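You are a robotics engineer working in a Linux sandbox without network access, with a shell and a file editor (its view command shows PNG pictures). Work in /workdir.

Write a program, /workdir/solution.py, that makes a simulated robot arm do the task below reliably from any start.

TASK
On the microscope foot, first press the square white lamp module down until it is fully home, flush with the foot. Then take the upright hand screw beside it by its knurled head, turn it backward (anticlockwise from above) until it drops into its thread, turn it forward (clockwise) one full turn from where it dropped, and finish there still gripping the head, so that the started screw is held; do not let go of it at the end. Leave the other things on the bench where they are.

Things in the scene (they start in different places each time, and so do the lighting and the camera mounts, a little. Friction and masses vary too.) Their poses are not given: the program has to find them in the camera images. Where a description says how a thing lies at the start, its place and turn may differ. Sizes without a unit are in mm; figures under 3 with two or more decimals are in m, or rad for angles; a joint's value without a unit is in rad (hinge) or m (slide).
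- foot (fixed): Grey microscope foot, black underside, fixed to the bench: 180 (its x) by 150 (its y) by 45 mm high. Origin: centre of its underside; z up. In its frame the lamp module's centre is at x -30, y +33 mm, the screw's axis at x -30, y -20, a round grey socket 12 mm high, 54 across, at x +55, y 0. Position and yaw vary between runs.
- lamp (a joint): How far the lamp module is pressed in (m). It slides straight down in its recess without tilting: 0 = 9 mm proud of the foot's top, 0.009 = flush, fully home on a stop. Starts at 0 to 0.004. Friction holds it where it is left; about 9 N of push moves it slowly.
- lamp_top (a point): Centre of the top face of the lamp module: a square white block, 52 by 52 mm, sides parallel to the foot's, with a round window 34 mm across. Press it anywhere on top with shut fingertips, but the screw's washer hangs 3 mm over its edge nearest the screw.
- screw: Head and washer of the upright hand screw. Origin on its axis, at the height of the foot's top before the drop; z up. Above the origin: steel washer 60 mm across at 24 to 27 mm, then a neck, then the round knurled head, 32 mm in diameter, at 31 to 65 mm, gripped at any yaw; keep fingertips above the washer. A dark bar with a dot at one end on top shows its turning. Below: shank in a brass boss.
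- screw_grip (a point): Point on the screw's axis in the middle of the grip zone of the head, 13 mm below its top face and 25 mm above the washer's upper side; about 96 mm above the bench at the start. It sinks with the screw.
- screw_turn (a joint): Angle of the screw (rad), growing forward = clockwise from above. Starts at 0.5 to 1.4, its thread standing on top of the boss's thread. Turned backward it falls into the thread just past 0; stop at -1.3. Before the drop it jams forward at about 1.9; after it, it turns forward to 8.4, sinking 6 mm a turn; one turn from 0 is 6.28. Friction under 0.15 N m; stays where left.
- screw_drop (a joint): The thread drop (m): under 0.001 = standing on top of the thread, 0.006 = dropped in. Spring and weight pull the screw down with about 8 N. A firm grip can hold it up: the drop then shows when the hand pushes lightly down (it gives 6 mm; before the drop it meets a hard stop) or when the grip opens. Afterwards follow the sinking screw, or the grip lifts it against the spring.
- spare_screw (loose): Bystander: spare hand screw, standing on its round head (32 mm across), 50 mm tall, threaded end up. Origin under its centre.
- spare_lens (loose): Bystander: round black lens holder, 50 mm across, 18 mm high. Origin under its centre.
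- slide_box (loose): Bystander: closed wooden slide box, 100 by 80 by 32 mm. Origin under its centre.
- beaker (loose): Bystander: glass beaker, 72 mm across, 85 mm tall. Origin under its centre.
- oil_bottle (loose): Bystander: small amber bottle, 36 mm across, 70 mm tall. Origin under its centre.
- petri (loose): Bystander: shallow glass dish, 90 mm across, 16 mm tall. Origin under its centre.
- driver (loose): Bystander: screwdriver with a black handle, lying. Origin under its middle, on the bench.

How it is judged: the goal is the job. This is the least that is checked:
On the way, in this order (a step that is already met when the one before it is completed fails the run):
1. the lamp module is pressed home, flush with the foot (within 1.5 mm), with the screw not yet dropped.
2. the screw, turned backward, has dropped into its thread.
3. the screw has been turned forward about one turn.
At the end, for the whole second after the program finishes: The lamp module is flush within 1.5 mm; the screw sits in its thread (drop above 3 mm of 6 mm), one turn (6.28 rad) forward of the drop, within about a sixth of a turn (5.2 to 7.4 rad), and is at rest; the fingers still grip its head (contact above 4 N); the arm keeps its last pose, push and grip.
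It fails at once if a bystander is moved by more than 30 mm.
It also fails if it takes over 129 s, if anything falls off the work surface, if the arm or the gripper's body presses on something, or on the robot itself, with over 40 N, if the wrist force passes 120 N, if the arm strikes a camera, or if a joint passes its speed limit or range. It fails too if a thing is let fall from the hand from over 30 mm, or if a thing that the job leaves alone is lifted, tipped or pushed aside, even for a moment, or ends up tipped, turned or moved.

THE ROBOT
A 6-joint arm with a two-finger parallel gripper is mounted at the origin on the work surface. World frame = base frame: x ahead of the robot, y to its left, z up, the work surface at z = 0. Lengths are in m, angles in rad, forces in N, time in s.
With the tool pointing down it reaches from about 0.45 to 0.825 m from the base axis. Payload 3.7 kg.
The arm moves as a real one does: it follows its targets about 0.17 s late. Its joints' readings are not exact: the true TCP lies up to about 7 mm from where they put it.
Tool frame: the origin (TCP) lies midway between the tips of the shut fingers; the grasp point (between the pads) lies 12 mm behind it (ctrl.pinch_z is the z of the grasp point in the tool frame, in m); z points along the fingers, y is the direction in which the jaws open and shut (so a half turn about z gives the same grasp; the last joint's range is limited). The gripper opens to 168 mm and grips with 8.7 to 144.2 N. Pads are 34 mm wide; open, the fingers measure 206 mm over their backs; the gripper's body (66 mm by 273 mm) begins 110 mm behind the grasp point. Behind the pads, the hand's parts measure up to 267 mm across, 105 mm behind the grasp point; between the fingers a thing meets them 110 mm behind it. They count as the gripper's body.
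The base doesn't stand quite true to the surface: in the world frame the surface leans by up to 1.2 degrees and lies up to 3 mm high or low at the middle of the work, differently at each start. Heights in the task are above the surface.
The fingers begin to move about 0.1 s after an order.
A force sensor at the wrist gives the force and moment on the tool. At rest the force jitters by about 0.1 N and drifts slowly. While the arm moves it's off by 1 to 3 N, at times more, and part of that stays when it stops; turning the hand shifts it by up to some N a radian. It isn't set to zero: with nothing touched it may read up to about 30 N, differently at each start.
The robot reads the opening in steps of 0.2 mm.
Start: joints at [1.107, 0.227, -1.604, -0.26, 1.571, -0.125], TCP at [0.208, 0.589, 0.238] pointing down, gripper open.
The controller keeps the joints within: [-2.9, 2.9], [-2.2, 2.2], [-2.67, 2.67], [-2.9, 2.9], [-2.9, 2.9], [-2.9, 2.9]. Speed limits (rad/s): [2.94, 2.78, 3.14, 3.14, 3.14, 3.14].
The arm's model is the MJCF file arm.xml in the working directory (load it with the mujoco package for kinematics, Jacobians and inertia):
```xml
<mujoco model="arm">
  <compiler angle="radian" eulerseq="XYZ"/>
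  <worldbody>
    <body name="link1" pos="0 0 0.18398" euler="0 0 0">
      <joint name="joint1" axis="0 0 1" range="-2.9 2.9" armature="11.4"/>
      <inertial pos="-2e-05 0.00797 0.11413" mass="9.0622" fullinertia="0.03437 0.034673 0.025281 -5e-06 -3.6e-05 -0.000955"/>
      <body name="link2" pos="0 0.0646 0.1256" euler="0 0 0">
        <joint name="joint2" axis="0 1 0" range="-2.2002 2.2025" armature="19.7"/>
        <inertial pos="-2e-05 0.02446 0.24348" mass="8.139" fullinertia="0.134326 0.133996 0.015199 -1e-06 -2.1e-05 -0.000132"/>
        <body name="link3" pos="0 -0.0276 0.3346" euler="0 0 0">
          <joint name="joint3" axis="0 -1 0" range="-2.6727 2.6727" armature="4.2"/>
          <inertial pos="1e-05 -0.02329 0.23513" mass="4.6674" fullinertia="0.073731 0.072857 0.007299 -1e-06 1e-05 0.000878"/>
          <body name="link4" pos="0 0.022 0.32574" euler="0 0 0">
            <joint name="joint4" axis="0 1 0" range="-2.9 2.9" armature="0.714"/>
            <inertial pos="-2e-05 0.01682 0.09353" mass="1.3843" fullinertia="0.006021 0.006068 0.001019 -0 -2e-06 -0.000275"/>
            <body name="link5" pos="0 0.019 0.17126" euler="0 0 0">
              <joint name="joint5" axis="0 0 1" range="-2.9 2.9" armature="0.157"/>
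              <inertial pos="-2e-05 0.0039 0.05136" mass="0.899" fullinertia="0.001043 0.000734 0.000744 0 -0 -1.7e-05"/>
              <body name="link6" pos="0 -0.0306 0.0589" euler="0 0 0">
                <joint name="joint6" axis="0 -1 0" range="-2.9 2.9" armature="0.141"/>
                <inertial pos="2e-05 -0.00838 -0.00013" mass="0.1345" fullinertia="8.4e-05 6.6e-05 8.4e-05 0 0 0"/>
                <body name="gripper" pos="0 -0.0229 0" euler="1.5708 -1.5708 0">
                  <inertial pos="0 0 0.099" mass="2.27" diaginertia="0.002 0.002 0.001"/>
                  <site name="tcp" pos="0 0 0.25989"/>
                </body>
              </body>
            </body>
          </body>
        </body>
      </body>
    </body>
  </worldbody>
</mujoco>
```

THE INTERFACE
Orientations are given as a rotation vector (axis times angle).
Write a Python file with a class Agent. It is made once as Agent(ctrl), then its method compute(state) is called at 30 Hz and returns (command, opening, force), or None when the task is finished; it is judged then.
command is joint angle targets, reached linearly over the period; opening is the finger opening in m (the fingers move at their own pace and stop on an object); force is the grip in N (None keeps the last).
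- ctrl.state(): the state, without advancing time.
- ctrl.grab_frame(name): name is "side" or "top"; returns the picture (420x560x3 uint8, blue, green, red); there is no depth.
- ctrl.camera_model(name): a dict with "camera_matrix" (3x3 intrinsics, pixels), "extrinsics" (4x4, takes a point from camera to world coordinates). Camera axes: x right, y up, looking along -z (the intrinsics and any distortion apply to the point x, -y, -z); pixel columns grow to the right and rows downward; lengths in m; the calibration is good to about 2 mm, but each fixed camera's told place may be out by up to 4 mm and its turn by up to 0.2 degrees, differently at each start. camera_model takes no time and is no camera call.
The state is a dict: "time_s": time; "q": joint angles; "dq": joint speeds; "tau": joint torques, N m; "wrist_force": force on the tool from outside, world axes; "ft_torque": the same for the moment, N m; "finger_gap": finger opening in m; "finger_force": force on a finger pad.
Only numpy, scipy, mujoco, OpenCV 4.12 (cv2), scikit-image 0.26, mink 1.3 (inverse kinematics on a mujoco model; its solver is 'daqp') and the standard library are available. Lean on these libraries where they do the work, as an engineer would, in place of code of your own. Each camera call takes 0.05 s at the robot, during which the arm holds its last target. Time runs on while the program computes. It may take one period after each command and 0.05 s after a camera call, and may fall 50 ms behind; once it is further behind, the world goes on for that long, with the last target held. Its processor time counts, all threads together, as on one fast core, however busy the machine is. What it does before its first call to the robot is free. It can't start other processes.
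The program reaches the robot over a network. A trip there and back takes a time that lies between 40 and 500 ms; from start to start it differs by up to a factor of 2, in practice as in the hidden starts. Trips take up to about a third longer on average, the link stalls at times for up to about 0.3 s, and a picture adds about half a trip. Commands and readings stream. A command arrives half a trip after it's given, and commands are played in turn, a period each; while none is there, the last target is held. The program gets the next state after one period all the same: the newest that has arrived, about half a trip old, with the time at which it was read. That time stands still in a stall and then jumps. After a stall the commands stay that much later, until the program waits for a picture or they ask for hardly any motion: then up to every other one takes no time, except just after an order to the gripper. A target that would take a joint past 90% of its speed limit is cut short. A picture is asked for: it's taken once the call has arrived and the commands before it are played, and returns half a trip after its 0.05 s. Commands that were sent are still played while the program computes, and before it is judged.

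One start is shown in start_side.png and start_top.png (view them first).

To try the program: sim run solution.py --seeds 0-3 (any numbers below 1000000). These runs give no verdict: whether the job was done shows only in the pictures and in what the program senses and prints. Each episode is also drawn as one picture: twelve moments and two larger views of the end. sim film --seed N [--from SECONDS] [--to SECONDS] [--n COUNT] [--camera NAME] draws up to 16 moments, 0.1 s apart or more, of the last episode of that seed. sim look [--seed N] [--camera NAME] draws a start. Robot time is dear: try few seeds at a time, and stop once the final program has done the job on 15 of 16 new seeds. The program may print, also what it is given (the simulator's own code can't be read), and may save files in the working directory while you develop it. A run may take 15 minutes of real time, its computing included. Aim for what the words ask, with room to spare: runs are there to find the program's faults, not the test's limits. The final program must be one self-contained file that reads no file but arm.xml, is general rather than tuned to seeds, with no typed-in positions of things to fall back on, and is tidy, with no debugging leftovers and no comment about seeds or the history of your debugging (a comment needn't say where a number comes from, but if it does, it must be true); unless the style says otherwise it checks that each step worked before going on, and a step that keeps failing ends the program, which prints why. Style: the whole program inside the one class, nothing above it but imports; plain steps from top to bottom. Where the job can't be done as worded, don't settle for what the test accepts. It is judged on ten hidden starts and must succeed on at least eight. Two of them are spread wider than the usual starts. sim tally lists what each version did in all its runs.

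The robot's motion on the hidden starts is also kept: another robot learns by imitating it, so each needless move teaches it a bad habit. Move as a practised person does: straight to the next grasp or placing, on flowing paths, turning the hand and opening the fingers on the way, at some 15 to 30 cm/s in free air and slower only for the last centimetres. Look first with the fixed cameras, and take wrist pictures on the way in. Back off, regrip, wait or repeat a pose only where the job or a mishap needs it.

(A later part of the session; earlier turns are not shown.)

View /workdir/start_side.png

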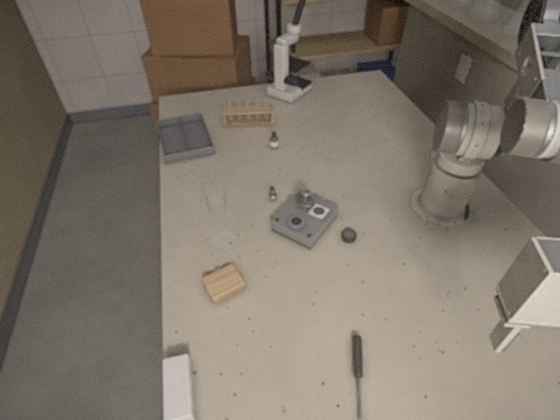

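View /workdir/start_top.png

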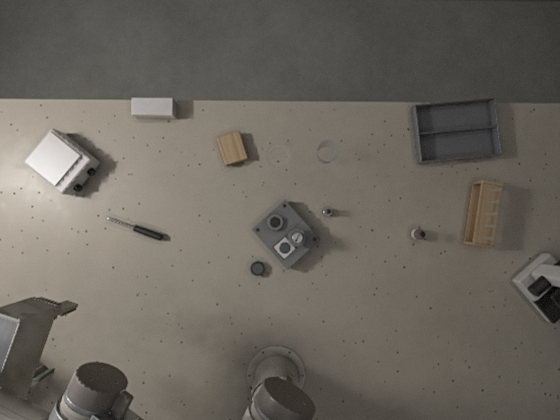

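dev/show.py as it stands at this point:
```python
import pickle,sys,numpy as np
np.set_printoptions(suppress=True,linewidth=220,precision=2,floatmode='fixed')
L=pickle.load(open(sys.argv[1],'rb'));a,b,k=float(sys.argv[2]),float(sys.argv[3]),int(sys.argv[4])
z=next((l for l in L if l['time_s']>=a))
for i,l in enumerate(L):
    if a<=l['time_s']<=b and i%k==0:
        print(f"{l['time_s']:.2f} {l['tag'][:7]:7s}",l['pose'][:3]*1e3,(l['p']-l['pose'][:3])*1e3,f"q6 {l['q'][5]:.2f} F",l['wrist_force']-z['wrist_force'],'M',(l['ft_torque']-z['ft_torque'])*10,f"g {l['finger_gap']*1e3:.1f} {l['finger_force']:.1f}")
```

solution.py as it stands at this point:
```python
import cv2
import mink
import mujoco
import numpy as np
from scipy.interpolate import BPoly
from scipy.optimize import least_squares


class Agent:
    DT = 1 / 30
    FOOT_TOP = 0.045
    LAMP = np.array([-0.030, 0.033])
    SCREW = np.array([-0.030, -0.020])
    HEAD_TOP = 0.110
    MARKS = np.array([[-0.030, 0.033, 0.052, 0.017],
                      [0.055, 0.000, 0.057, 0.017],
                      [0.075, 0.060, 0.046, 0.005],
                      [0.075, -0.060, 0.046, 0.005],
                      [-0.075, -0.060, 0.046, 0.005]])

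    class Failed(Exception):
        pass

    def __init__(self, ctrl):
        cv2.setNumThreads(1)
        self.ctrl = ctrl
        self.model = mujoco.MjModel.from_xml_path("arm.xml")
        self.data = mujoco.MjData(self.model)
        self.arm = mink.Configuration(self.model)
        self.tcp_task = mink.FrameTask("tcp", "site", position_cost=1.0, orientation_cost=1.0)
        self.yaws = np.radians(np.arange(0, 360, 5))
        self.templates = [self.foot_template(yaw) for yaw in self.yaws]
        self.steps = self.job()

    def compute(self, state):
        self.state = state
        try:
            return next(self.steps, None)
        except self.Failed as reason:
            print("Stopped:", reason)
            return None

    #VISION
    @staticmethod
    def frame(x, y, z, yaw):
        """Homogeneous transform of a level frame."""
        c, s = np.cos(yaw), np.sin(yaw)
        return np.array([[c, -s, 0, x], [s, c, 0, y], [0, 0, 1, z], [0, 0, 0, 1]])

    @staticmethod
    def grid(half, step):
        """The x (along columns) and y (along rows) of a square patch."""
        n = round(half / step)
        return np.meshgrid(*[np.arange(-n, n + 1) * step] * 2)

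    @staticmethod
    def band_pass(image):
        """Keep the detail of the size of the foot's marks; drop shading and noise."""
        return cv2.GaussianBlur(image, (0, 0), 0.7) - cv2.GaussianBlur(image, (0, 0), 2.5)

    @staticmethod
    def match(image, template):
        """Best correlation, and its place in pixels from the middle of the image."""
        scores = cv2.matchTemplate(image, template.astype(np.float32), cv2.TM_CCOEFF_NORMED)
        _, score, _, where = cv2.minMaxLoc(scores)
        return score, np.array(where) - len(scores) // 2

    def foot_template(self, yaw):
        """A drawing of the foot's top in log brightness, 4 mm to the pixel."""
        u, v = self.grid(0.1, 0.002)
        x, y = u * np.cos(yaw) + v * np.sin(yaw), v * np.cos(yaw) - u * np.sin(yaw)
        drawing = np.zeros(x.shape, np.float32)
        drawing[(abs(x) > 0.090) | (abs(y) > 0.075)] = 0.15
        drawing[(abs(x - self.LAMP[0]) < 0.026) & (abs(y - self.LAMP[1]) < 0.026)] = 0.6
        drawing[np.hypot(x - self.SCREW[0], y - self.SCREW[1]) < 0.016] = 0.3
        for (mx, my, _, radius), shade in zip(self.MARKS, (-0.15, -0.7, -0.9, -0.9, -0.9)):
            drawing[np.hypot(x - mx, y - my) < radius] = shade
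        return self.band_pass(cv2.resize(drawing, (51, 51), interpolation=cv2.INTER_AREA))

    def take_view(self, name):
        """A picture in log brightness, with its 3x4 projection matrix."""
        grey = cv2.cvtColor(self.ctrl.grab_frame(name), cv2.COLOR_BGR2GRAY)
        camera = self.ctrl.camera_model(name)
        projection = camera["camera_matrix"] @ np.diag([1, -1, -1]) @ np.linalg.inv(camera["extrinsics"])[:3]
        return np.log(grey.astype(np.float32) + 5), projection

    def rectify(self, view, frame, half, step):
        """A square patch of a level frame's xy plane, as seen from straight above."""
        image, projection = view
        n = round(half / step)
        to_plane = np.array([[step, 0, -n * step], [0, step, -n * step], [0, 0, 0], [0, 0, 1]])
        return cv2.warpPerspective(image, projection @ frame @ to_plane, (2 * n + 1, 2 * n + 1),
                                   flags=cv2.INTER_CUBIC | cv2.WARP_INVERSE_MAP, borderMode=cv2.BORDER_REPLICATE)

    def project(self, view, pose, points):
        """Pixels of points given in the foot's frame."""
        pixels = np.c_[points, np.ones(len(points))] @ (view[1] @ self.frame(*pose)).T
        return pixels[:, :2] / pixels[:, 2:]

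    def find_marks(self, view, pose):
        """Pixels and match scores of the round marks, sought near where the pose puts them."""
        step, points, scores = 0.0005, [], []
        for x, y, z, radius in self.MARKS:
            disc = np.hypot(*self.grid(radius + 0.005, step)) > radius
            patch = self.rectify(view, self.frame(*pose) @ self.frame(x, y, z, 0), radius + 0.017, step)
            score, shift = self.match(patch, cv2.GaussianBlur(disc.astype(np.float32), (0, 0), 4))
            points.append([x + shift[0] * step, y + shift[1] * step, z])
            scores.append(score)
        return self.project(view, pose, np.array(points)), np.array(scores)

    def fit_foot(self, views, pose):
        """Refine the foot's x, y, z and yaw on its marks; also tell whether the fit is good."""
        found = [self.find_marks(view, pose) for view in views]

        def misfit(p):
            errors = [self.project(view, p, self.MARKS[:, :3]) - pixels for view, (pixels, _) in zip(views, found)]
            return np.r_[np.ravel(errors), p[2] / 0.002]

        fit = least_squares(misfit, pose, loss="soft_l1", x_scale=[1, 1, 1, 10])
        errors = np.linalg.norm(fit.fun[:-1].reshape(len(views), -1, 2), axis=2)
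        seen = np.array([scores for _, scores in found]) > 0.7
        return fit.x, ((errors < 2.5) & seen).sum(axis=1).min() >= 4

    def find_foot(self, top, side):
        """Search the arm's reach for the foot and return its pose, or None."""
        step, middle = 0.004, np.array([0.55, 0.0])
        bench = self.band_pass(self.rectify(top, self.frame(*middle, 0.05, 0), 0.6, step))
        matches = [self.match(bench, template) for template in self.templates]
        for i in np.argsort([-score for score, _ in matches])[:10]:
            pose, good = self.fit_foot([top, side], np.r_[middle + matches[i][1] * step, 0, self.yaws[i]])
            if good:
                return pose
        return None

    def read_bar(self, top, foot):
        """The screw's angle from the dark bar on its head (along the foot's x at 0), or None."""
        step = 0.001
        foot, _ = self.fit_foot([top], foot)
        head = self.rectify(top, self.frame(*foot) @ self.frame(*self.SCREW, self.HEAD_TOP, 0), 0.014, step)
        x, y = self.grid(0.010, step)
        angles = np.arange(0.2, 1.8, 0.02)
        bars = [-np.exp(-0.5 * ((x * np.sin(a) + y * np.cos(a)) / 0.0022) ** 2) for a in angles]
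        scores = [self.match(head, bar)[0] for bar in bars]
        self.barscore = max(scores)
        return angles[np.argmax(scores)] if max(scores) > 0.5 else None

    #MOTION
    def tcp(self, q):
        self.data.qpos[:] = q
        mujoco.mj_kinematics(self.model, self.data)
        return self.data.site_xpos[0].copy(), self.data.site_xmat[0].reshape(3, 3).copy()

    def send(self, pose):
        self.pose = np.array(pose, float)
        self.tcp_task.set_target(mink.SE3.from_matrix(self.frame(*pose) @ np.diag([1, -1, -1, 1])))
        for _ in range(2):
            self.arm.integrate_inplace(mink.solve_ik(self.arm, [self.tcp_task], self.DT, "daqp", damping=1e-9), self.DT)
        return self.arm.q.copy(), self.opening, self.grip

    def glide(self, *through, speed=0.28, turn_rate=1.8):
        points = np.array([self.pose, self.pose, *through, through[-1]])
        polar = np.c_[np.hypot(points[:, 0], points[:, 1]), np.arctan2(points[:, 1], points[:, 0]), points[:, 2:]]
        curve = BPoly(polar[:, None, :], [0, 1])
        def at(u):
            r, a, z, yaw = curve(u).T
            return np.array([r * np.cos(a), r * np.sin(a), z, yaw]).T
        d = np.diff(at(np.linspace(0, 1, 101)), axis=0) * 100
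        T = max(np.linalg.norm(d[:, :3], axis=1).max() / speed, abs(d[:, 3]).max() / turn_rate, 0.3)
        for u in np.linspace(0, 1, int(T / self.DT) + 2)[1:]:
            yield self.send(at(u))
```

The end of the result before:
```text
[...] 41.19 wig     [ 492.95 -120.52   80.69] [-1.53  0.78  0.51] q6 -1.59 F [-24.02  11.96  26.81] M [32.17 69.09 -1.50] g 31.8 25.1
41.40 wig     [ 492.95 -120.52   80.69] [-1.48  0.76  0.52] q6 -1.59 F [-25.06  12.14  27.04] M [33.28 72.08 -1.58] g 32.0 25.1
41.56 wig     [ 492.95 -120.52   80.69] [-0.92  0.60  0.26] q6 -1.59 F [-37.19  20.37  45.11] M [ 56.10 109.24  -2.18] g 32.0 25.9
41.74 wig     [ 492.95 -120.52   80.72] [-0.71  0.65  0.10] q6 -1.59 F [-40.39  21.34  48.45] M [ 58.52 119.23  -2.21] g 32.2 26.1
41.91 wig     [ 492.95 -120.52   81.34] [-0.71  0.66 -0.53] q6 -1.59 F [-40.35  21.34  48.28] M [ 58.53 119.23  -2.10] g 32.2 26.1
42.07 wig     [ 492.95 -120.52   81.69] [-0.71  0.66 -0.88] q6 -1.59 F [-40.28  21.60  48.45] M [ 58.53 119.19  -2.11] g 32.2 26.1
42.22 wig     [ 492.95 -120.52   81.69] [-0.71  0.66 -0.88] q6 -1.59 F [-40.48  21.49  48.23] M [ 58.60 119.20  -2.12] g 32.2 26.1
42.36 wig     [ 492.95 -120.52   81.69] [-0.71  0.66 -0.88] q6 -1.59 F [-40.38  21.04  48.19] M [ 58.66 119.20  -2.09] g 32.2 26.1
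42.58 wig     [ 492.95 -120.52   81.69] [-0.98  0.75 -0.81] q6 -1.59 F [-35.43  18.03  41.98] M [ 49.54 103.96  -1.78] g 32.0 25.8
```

```bash
cd /workdir; python - <<'E'
old=open('dev/base0.py').read()
vision=old[old.index("    #VISION\n")+12:old.index("    #MOTION")].replace("        self.barscore = max(scores)\n","")
head='''import cv2
import mink
import mujoco
import numpy as np
from scipy.interpolate import BSpline
from scipy.optimize import least_squares


class Agent:
    """Presses the lamp module home, then starts the hand screw and holds it.

    The hand always points down, so its pose is (x, y, z, yaw). Each step is a generator
    that yields one command per period. Units: m, rad, N, s.
    """

    DT = 1 / 30

    # The foot, in its own frame.
    FOOT_TOP = 0.045
    LAMP = (-0.030, 0.033)
    PRESS_POINT = (-0.030, 0.043)       # on the lamp, away from the washer
    SCREW = (-0.030, -0.020)
    HEAD_TOP = 0.110
    MARKS = np.array([[-0.030, 0.033, 0.052, 0.017],     # x, y, z, radius: lamp window,
                      [0.055, 0.000, 0.057, 0.017],      # socket hole,
                      [0.075, 0.060, 0.046, 0.005],      # three bolts
                      [0.075, -0.060, 0.046, 0.005],
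                      [-0.075, -0.060, 0.046, 0.005]])

    # The screw.
    HEAD = 0.032
    GRIP_HEIGHT = 0.052                 # above the foot's top
    DROP = 0.006
    PITCH = 0.006 / (2 * np.pi)         # sinking per rad

    # The robot.
    WRIST_END = 2.8                     # usable range of the last joint, each way
    FLEX = 0.04e-3                      # give per N that the joint readings do not show
    LIGHT_GRIP, FIRM_GRIP = 8.7, 30.0
    PUSH = 0.0006                       # aiming this far below the held screw pushes it lightly down

    class Failed(Exception):
        """A step did not work."""

    def __init__(self, ctrl):
        cv2.setNumThreads(1)
        self.ctrl = ctrl
        self.model = mujoco.MjModel.from_xml_path("arm.xml")
        self.measured = mink.Configuration(self.model)
        self.commanded = mink.Configuration(self.model)
        self.tcp_task = mink.FrameTask("tcp", "site", position_cost=1.0, orientation_cost=1.0)
        self.yaws = np.radians(np.arange(0, 360, 5))
        self.templates = [self.foot_template(yaw) for yaw in self.yaws]
        self.steps = self.job()

    def compute(self, state):
        self.state = state
        self.measured.update(state["q"])
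        try:
            return next(self.steps, None)
        except self.Failed as reason:
            print("Stopped:", reason)
            return None

    # ------------------------------------------------------------------ the job

    def job(self):
        self.start()
        foot, angle = self.look()
        grip_yaw = yield from self.reach_lamp(foot, angle)
        top = yield from self.press_lamp(foot)
        yield from self.reach_screw(foot, top, angle, grip_yaw)
        yield from self.take_head()
        drop_yaw = yield from self.turn_back(angle)

        # A full turn is more than the last joint's range, so it takes two strokes.
        end_yaw = drop_yaw - 2 * np.pi
        stroke_yaw = max(end_yaw, self.pose[3] - (self.WRIST_END - self.commanded.q[5]))
        yield from self.turn_forward(stroke_yaw)
        yield from self.regrip(stroke_yaw - end_yaw)
        yield from self.turn_forward(stroke_yaw)
        yield from self.check_held()
        print("Done: the lamp is home, and the screw is started one turn and held.")

    def start(self):
        """Take over the arm as it stands."""
        self.commanded.update(self.state["q"])
        self.pose = np.zeros(4)
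        self.pose = self.hand()
        self.opening, self.grip = 0.0, self.FIRM_GRIP
        self.zero = self.state["wrist_force"].copy()

    def look(self):
        """The foot's pose and the screw's angle, from the fixed cameras."""
        for _ in range(3):
            top, side = self.take_view("top"), self.take_view("side")
            foot = self.find_foot(top, side)
            angle = None if foot is None else self.read_bar(top, foot)
            if angle is not None:
                return foot, angle
        raise self.Failed("cannot find the foot" if foot is None else "cannot read the bar on the screw")

    def reach_lamp(self, foot, angle):
        """Swing over to just above the lamp, shutting the fingers. Returns the yaw to grip the screw at."""
        x, y, z, _ = self.frame(*foot) @ [*self.PRESS_POINT, self.FOOT_TOP, 1]

        # The grip leaves the wrist room to turn the screw 1 rad behind 0; the press is square to the foot.
        swing = np.arctan2(y, x) - np.arctan2(self.pose[1], self.pose[0])
        grip_yaw = self.pose[3] + swing + self.commanded.q[5] - (angle + 1.0 - self.WRIST_END)
        yaw = foot[3] + np.pi / 2 * np.round((grip_yaw - foot[3]) / (np.pi / 2))

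        for pose in self.path([[x, y, z + height, yaw] for height in (0.15, 0.07, 0.016)], 0.29, end_speed=0.007):
            self.tare()
            yield self.send(pose)
        return grip_yaw

    def press_lamp(self, foot):
        """Press the lamp onto its stop. Returns the height of the foot's top as the arm feels it.

        The arm is stiff and its readings come late, so the force is bounded by never aiming
        much below the height down to which the way is known to be free.
        """
        expected, touch = foot[2] + self.FOOT_TOP, None
        for _ in self.periods(15.0, "the lamp does not reach its stop"):
            z, push = self.hand()[2], self.force()[2]
            if touch is None and (self.state["finger_force"] > 1.0 or push > 4.5):
                touch = z
            if touch is None:
                self.tare()
                floor = min(z - 0.005, expected + 0.010)
            elif push < 20.0:
                floor = min(z - 0.0012, touch - 0.005)      # the lamp has at least 5 mm to go
            else:
                break
            if z < expected - 0.015:
                raise self.Failed("the fingers find no lamp")
            yield self.send(self.pose - [0, 0, np.clip(0.3 * (self.pose[2] - floor), 0, 0.007 * self.DT), 0])

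        top = z + self.FLEX * push
        if touch - top < 0.002 or abs(top - expected) > 0.015:
            raise self.Failed("the fingers met something other than the lamp")
        return top

    def reach_screw(self, foot, top, angle, yaw):
        """Arc up from the lamp and down around the head, opening once clear of it."""
        x, y, _, _ = self.frame(*foot) @ [*self.SCREW, 0, 1]
        lx, ly, _, lamp_yaw = self.pose
        z = top + self.GRIP_HEIGHT - self.PITCH * angle + self.ctrl.pinch_z
        corners = [[lx, ly, top + 0.055, lamp_yaw], [lx, ly, top + 0.090, lamp_yaw],
                   [x, y, top + 0.090, yaw], [x, y, top + 0.070, yaw], [x, y, z, yaw]]
        for pose in self.path(corners, 0.16):
            if pose[2] > top + 0.060:
                self.opening = 0.070
            yield self.send(pose)

    def take_head(self):
        """Close lightly, let the hand settle onto the screw's axis, then grip firmly."""
        yield from self.close(self.LIGHT_GRIP)
        self.axis = np.r_[self.pose[:2], 0.0]
        self.axis_cov = np.diag([0.006, 0.006, 0.006]) ** 2
        for _ in self.periods(5.0, "the hand does not centre on the screw's head"):
            held = self.held_pose()
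            if abs(self.state["finger_gap"] - self.HEAD) < 0.0015 and np.linalg.norm(self.force()) < 12.0:
                break
            yield self.follow(self.pose[3], self.pose[2])
        self.grip = self.FIRM_GRIP
        self.level = held[2] - self.PITCH * held[3]

    def turn_back(self, angle):
        """Turn backward, pushing lightly, until the screw gives; follow it down. Returns the yaw of the drop."""
        zero_yaw, rate, drop_yaw = self.pose[3] + angle, 0.0, None
        while self.sinking() < 0.002:
            if self.sinking() < 0.0007:
                drop_yaw = self.hand()[3]
            if self.hand()[3] > zero_yaw + 0.85:
                raise self.Failed("the screw does not drop into its thread")
            wanted = np.clip(2.5 * (zero_yaw + 0.2 - self.pose[3]), 0.2, 1.2)
            rate = min(wanted, rate + 3.0 * self.DT)
            yaw = min(self.pose[3] + rate * self.DT, zero_yaw + 0.9)
            yield self.follow(yaw, self.thread_height(yaw) - max(self.sinking(), 0.0))

        self.level -= self.DROP
        for _ in self.periods(3.0, "the screw does not go fully down into its thread"):
            if self.sinking() > -0.0015:
                return zero_yaw if drop_yaw is None else drop_yaw
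            yield self.follow(self.pose[3], self.thread_height(self.pose[3]))

    def turn_forward(self, end_yaw):
        """Turn clockwise to the given yaw, sinking with the thread."""
        start_yaw = self.pose[3]
        for turned in self.ramp(start_yaw - end_yaw, 1.8, 3.5):
            if abs(self.sinking()) > 0.003 or np.linalg.norm(self.force()) > 70.0:
                raise self.Failed("the screw does not follow its thread")
            yield self.follow(start_yaw - turned, self.thread_height(start_yaw - turned))
        for _ in range(5):
            yield self.follow(end_yaw, self.thread_height(end_yaw))

    def regrip(self, unwind):
        """Open a little, unwind the wrist about the screw's axis and grip again."""
        self.opening = self.HEAD + 0.014
        for _ in range(6):
            yield self.send(self.pose)
        start, end = self.pose, np.r_[self.axis[:2], self.pose[2] + self.PUSH, self.pose[3] + unwind]
        for turned in self.ramp(unwind, 2.2, 6.0):
            yield self.send(start + (end - start) * turned / unwind)
        for _ in self.periods(2.0, "the fingers do not open"):
            if self.state["finger_gap"] > self.HEAD + 0.008:
                break
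            yield self.send(self.pose)
        yield from self.close(self.FIRM_GRIP)
        self.axis[2] = 0.0
        self.level = self.held_pose()[2] - self.PITCH * self.pose[3]

    def check_held(self):
        """Wait until the hand is at rest with the head in its grip, down in the thread."""
        for _ in self.periods(3.0, "the screw is not held at rest in its thread"):
            at_rest = abs(self.hand()[3] - self.pose[3]) < 0.02 and abs(self.state["dq"][5]) < 0.05
            gripped = abs(self.state["finger_gap"] - self.HEAD) < 0.002 and self.state["finger_force"] > 15.0
            if at_rest and gripped and abs(self.sinking()) < 0.0015:
                return
            yield self.follow(self.pose[3], self.thread_height(self.pose[3]))

    # ------------------------------------------------------------------ holding the screw

    def close(self, grip):
        """Shut the fingers until they bear on the head."""
        self.opening, self.grip = 0.0, grip
        for _ in self.periods(3.0, "the fingers do not close on the screw's head"):
            if self.state["finger_force"] > 0.8 * grip and self.state["finger_gap"] > self.HEAD - 0.003:
                return
            if self.state["finger_force"] < 0.2:
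                self.tare()
            yield self.send(self.pose)

    def held_pose(self):
        """The pose at which the hand would hold the head without straining it."""
        pose, force = self.hand(), self.force()
        jaws = np.array([-np.sin(pose[3]), np.cos(pose[3]), 0.0])
        off_centre = max(self.state["finger_gap"] - self.HEAD - 0.0006, 0.0) / 2      # only one pad bears
        pose[:3] += self.FLEX * force + jaws * off_centre * np.sign(force @ jaws)
        return pose

    def thread_height(self, yaw):
        """The height to aim at while holding the screw at this yaw."""
        return self.level + self.PITCH * yaw - self.PUSH

    def sinking(self):
        """How far the held screw is below where its thread should put it."""
        held = self.held_pose()
        return self.level + self.PITCH * held[3] - held[2]

    def follow(self, yaw, z):
        """One command that keeps the hand on its circle about the screw's axis.

        A Kalman filter tracks the axis (x, y) and how far along the pads the hand sits from it.
        """
        def circle(a):
            return np.array([[1, 0, np.cos(a)], [0, 1, np.sin(a)]])

        held = self.held_pose()
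        h = circle(held[3])
        cov = self.axis_cov + np.eye(3) * 0.00005 ** 2
        gain = cov @ h.T @ np.linalg.inv(h @ cov @ h.T + np.eye(2) * 0.001 ** 2)
        self.axis = self.axis + gain @ (held[:2] - h @ self.axis)
        self.axis_cov = cov - gain @ h @ cov

        step = np.r_[circle(yaw) @ self.axis, z] - self.pose[:3]
        step *= min(1.0, 0.025 * self.DT / (np.linalg.norm(step) + 1e-9))
        return self.send(np.r_[self.pose[:3] + step, yaw])

    # ------------------------------------------------------------------ the arm

    def hand(self):
        """The measured pose, with its yaw unwrapped to lie near the commanded one."""
        tcp = self.measured.get_transform_frame_to_world("tcp", "site").as_matrix()
        turn = np.arctan2(tcp[1, 0], tcp[0, 0]) - self.pose[3]
        return np.r_[tcp[:3, 3], self.pose[3] + (turn + np.pi) % (2 * np.pi) - np.pi]

    def force(self):
        return self.state["wrist_force"] - self.zero

    def tare(self):
        """Let the force sensor's zero follow the reading; for use while nothing is touched."""
        self.zero += 0.2 * self.force()

    def send(self, pose):
        """The command that takes the hand to a pose."""
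        self.pose = np.array(pose, float)
        self.tcp_task.set_target(mink.SE3.from_matrix(self.frame(*pose) @ np.diag([1, -1, -1, 1])))
        for _ in range(2):
            velocity = mink.solve_ik(self.commanded, [self.tcp_task], self.DT, "daqp", damping=1e-9)
            self.commanded.integrate_inplace(velocity, self.DT)
        return self.commanded.q, self.opening, self.grip

    def periods(self, seconds, reason):
        """Count off periods; the step fails if it uses them all."""
        yield from range(round(seconds / self.DT))
        raise self.Failed(reason)

    def ramp(self, length, top_speed, acceleration, end_speed=0.0):
        """The distance covered after each period of a move that speeds up, cruises and slows down."""
        done = speed = 0.0
        while done < length:
            braking = np.sqrt(end_speed ** 2 + 2 * acceleration * (length - done)) - acceleration * self.DT / 2
            speed = min(top_speed, speed + acceleration * self.DT, max(braking, acceleration * self.DT / 2))
            done = min(length, done + speed * self.DT)
            yield done

    def path(self, corners, speed, end_speed=0.0):
        """Poses along a spline that rounds the corners and swings about the base."""
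        x, y, z, yaw = np.array([self.pose, *corners]).T
        knots = np.r_[0, 0, 0, np.linspace(0, 1, len(x) - 2), 1, 1, 1]
        spline = BSpline(knots, np.c_[np.hypot(x, y), np.arctan2(y, x), z, yaw], 3)
        radius, bearing, z, yaw = spline(np.linspace(0, 1, 400)).T
        poses = np.c_[radius * np.cos(bearing), radius * np.sin(bearing), z, yaw]
        along = np.r_[0, np.cumsum(np.linalg.norm(np.diff(poses[:, :3], axis=0), axis=1))]
        for done in self.ramp(along[-1], speed, 0.5, end_speed):
            yield np.array([np.interp(done, along, column) for column in poses.T])

    # ------------------------------------------------------------------ the cameras

'''
open('solution.py','w').write(head+vision.rstrip()+"\n")
E
cat > dev/wrap.txt <<'E'


_A = Agent
class Agent(_A):
    """dev only: logs, then lets go and looks at the result"""
    def look(self):
        self.foot, self.ang = _A.look(self); return self.foot, self.ang
    def turn_back(self, a):
        z = self.pose[3] + a
        d = yield from _A.turn_back(self, a)
        print(f'bar {a:.2f} drop at {z-d:.2f} reversed at {z-self.pose[3]:.2f}'); return d
    def press_lamp(self, f):
        t = yield from _A.press_lamp(self, f); self.top = t
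        print(f'top err {(t-f[2]-.045)*1e3:.1f}'); return t
    def job(self):
        import pickle
        self.log = []
        g = _A.job(self); after = self.after()
        try:
            for gen in (g, after):
                for c in gen:
                    x = gen.gi_yieldfrom; tag = x.gi_code.co_name if x is not None and gen is g else 'after'
                    self.log.append(dict(self.state, tag=tag, pose=self.pose.copy(), cmd=c[0], op=c[1], p=self.hand()[:3], hand=self.hand(), F=self.force(),
                        axis=getattr(self,'axis',np.zeros(3)).copy(), sink=self.sinking() if hasattr(self,'level') else 0, foot=self.foot))
                    yield c
        finally:
            pickle.dump(self.log, open(f'/workdir/logs/{self.foot[0]:.3f}_{self.foot[1]:.3f}.pkl', 'wb'))
            print(f'log {self.foot[0]:.3f}_{self.foot[1]:.3f} yaw {self.foot[3]:.2f}')
    def after(self):
        S = self.frame(*self.foot) @ [*self.SCREW, 0, 1]
        tags = list(dict.fromkeys(l['tag'] for l in self.log))
        print(f"t {self.state['time_s']:.1f} axis err", ((self.axis[:2]-S[:2])*1e3).round(1), 'peakF', {t[:9]: round(max(float(np.linalg.norm(l['F'])) for l in self.log if l['tag']==t)) for t in tags})
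        for _ in range(30): yield self.send(self.pose)
        print('end F', self.force().round(1), 'gap', self.state['finger_gap'], 'pad', round(self.state['finger_force'],1), 'sink', round(self.sinking()*1e3,2))
        self.opening = .07
        for _ in range(12): yield self.send(self.pose)
        x, y, z, a = self.pose; c, s = np.cos(-.75), np.sin(-.75); X, Y = c*x-s*y, s*x+c*y
        for p in self.path([[x,y,z+.08,a],[x,y,z+.15,a],[X,Y,z+.17,a-.5]], .35): yield self.send(p)
        for _ in range(8): yield self.send(self.pose)
        top, side = self.take_view('top'), self.take_view('side')
        f, _ = self.fit_foot([top], self.foot)
        F = self.frame(*f) @ self.frame(*self.SCREW, .098, 0)
        head = self.rectify(top, F, .014, .001); x, y = self.grid(.010, .001); A = np.arange(-1.57, 1.57, .02)
        sc = [self.match(head, -np.exp(-.5*((x*np.sin(a)+y*np.cos(a))/.0022)**2))[0] for a in A]
        print(f'FINAL angle {2*np.pi+A[np.argmax(sc)]:.2f} score {max(sc):.2f}')
        ims = [self.rectify(v, self.frame(*self.foot) @ self.frame(-.03, 0, h, 0), .07, .0005) for v, h in ((top,.098),(side,.045))]
        cv2.imwrite(f'/workdir/logs/{self.foot[0]:.3f}_{self.foot[1]:.3f}.png', np.clip(np.exp(np.hstack(ims))*1.2,0,255))
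E
cat > dev/show.py <<'E'
import pickle,sys,numpy as np
np.set_printoptions(suppress=True,linewidth=220,formatter={'float':'{:6.1f}'.format})
L=pickle.load(open(sys.argv[1],'rb'));a,b,k=float(sys.argv[2]),float(sys.argv[3]),int(sys.argv[4])
for i,l in enumerate(L):
    if a<=l['time_s']<=b and i%k==0:
        print(f"{l['time_s']:.2f} {l['tag'][:9]:9s}",l['pose'][:3]*1e3,l['p']*1e3,f"q6 {l['cmd'][5]:.2f} {l['q'][5]:.2f} F",l['F'],f"Mz {l['ft_torque'][2]:.2f} g {l['finger_gap']*1e3:.1f} {l['finger_force']:.1f} s {l['sink']*1e3:.1f}",l['axis']*1e3)
E
mkdir -p logs; cat solution.py dev/wrap.txt > dev/t.py; sim run dev/t.py --seeds 0; python dev/show.py logs/*.pkl 4 30 4
```

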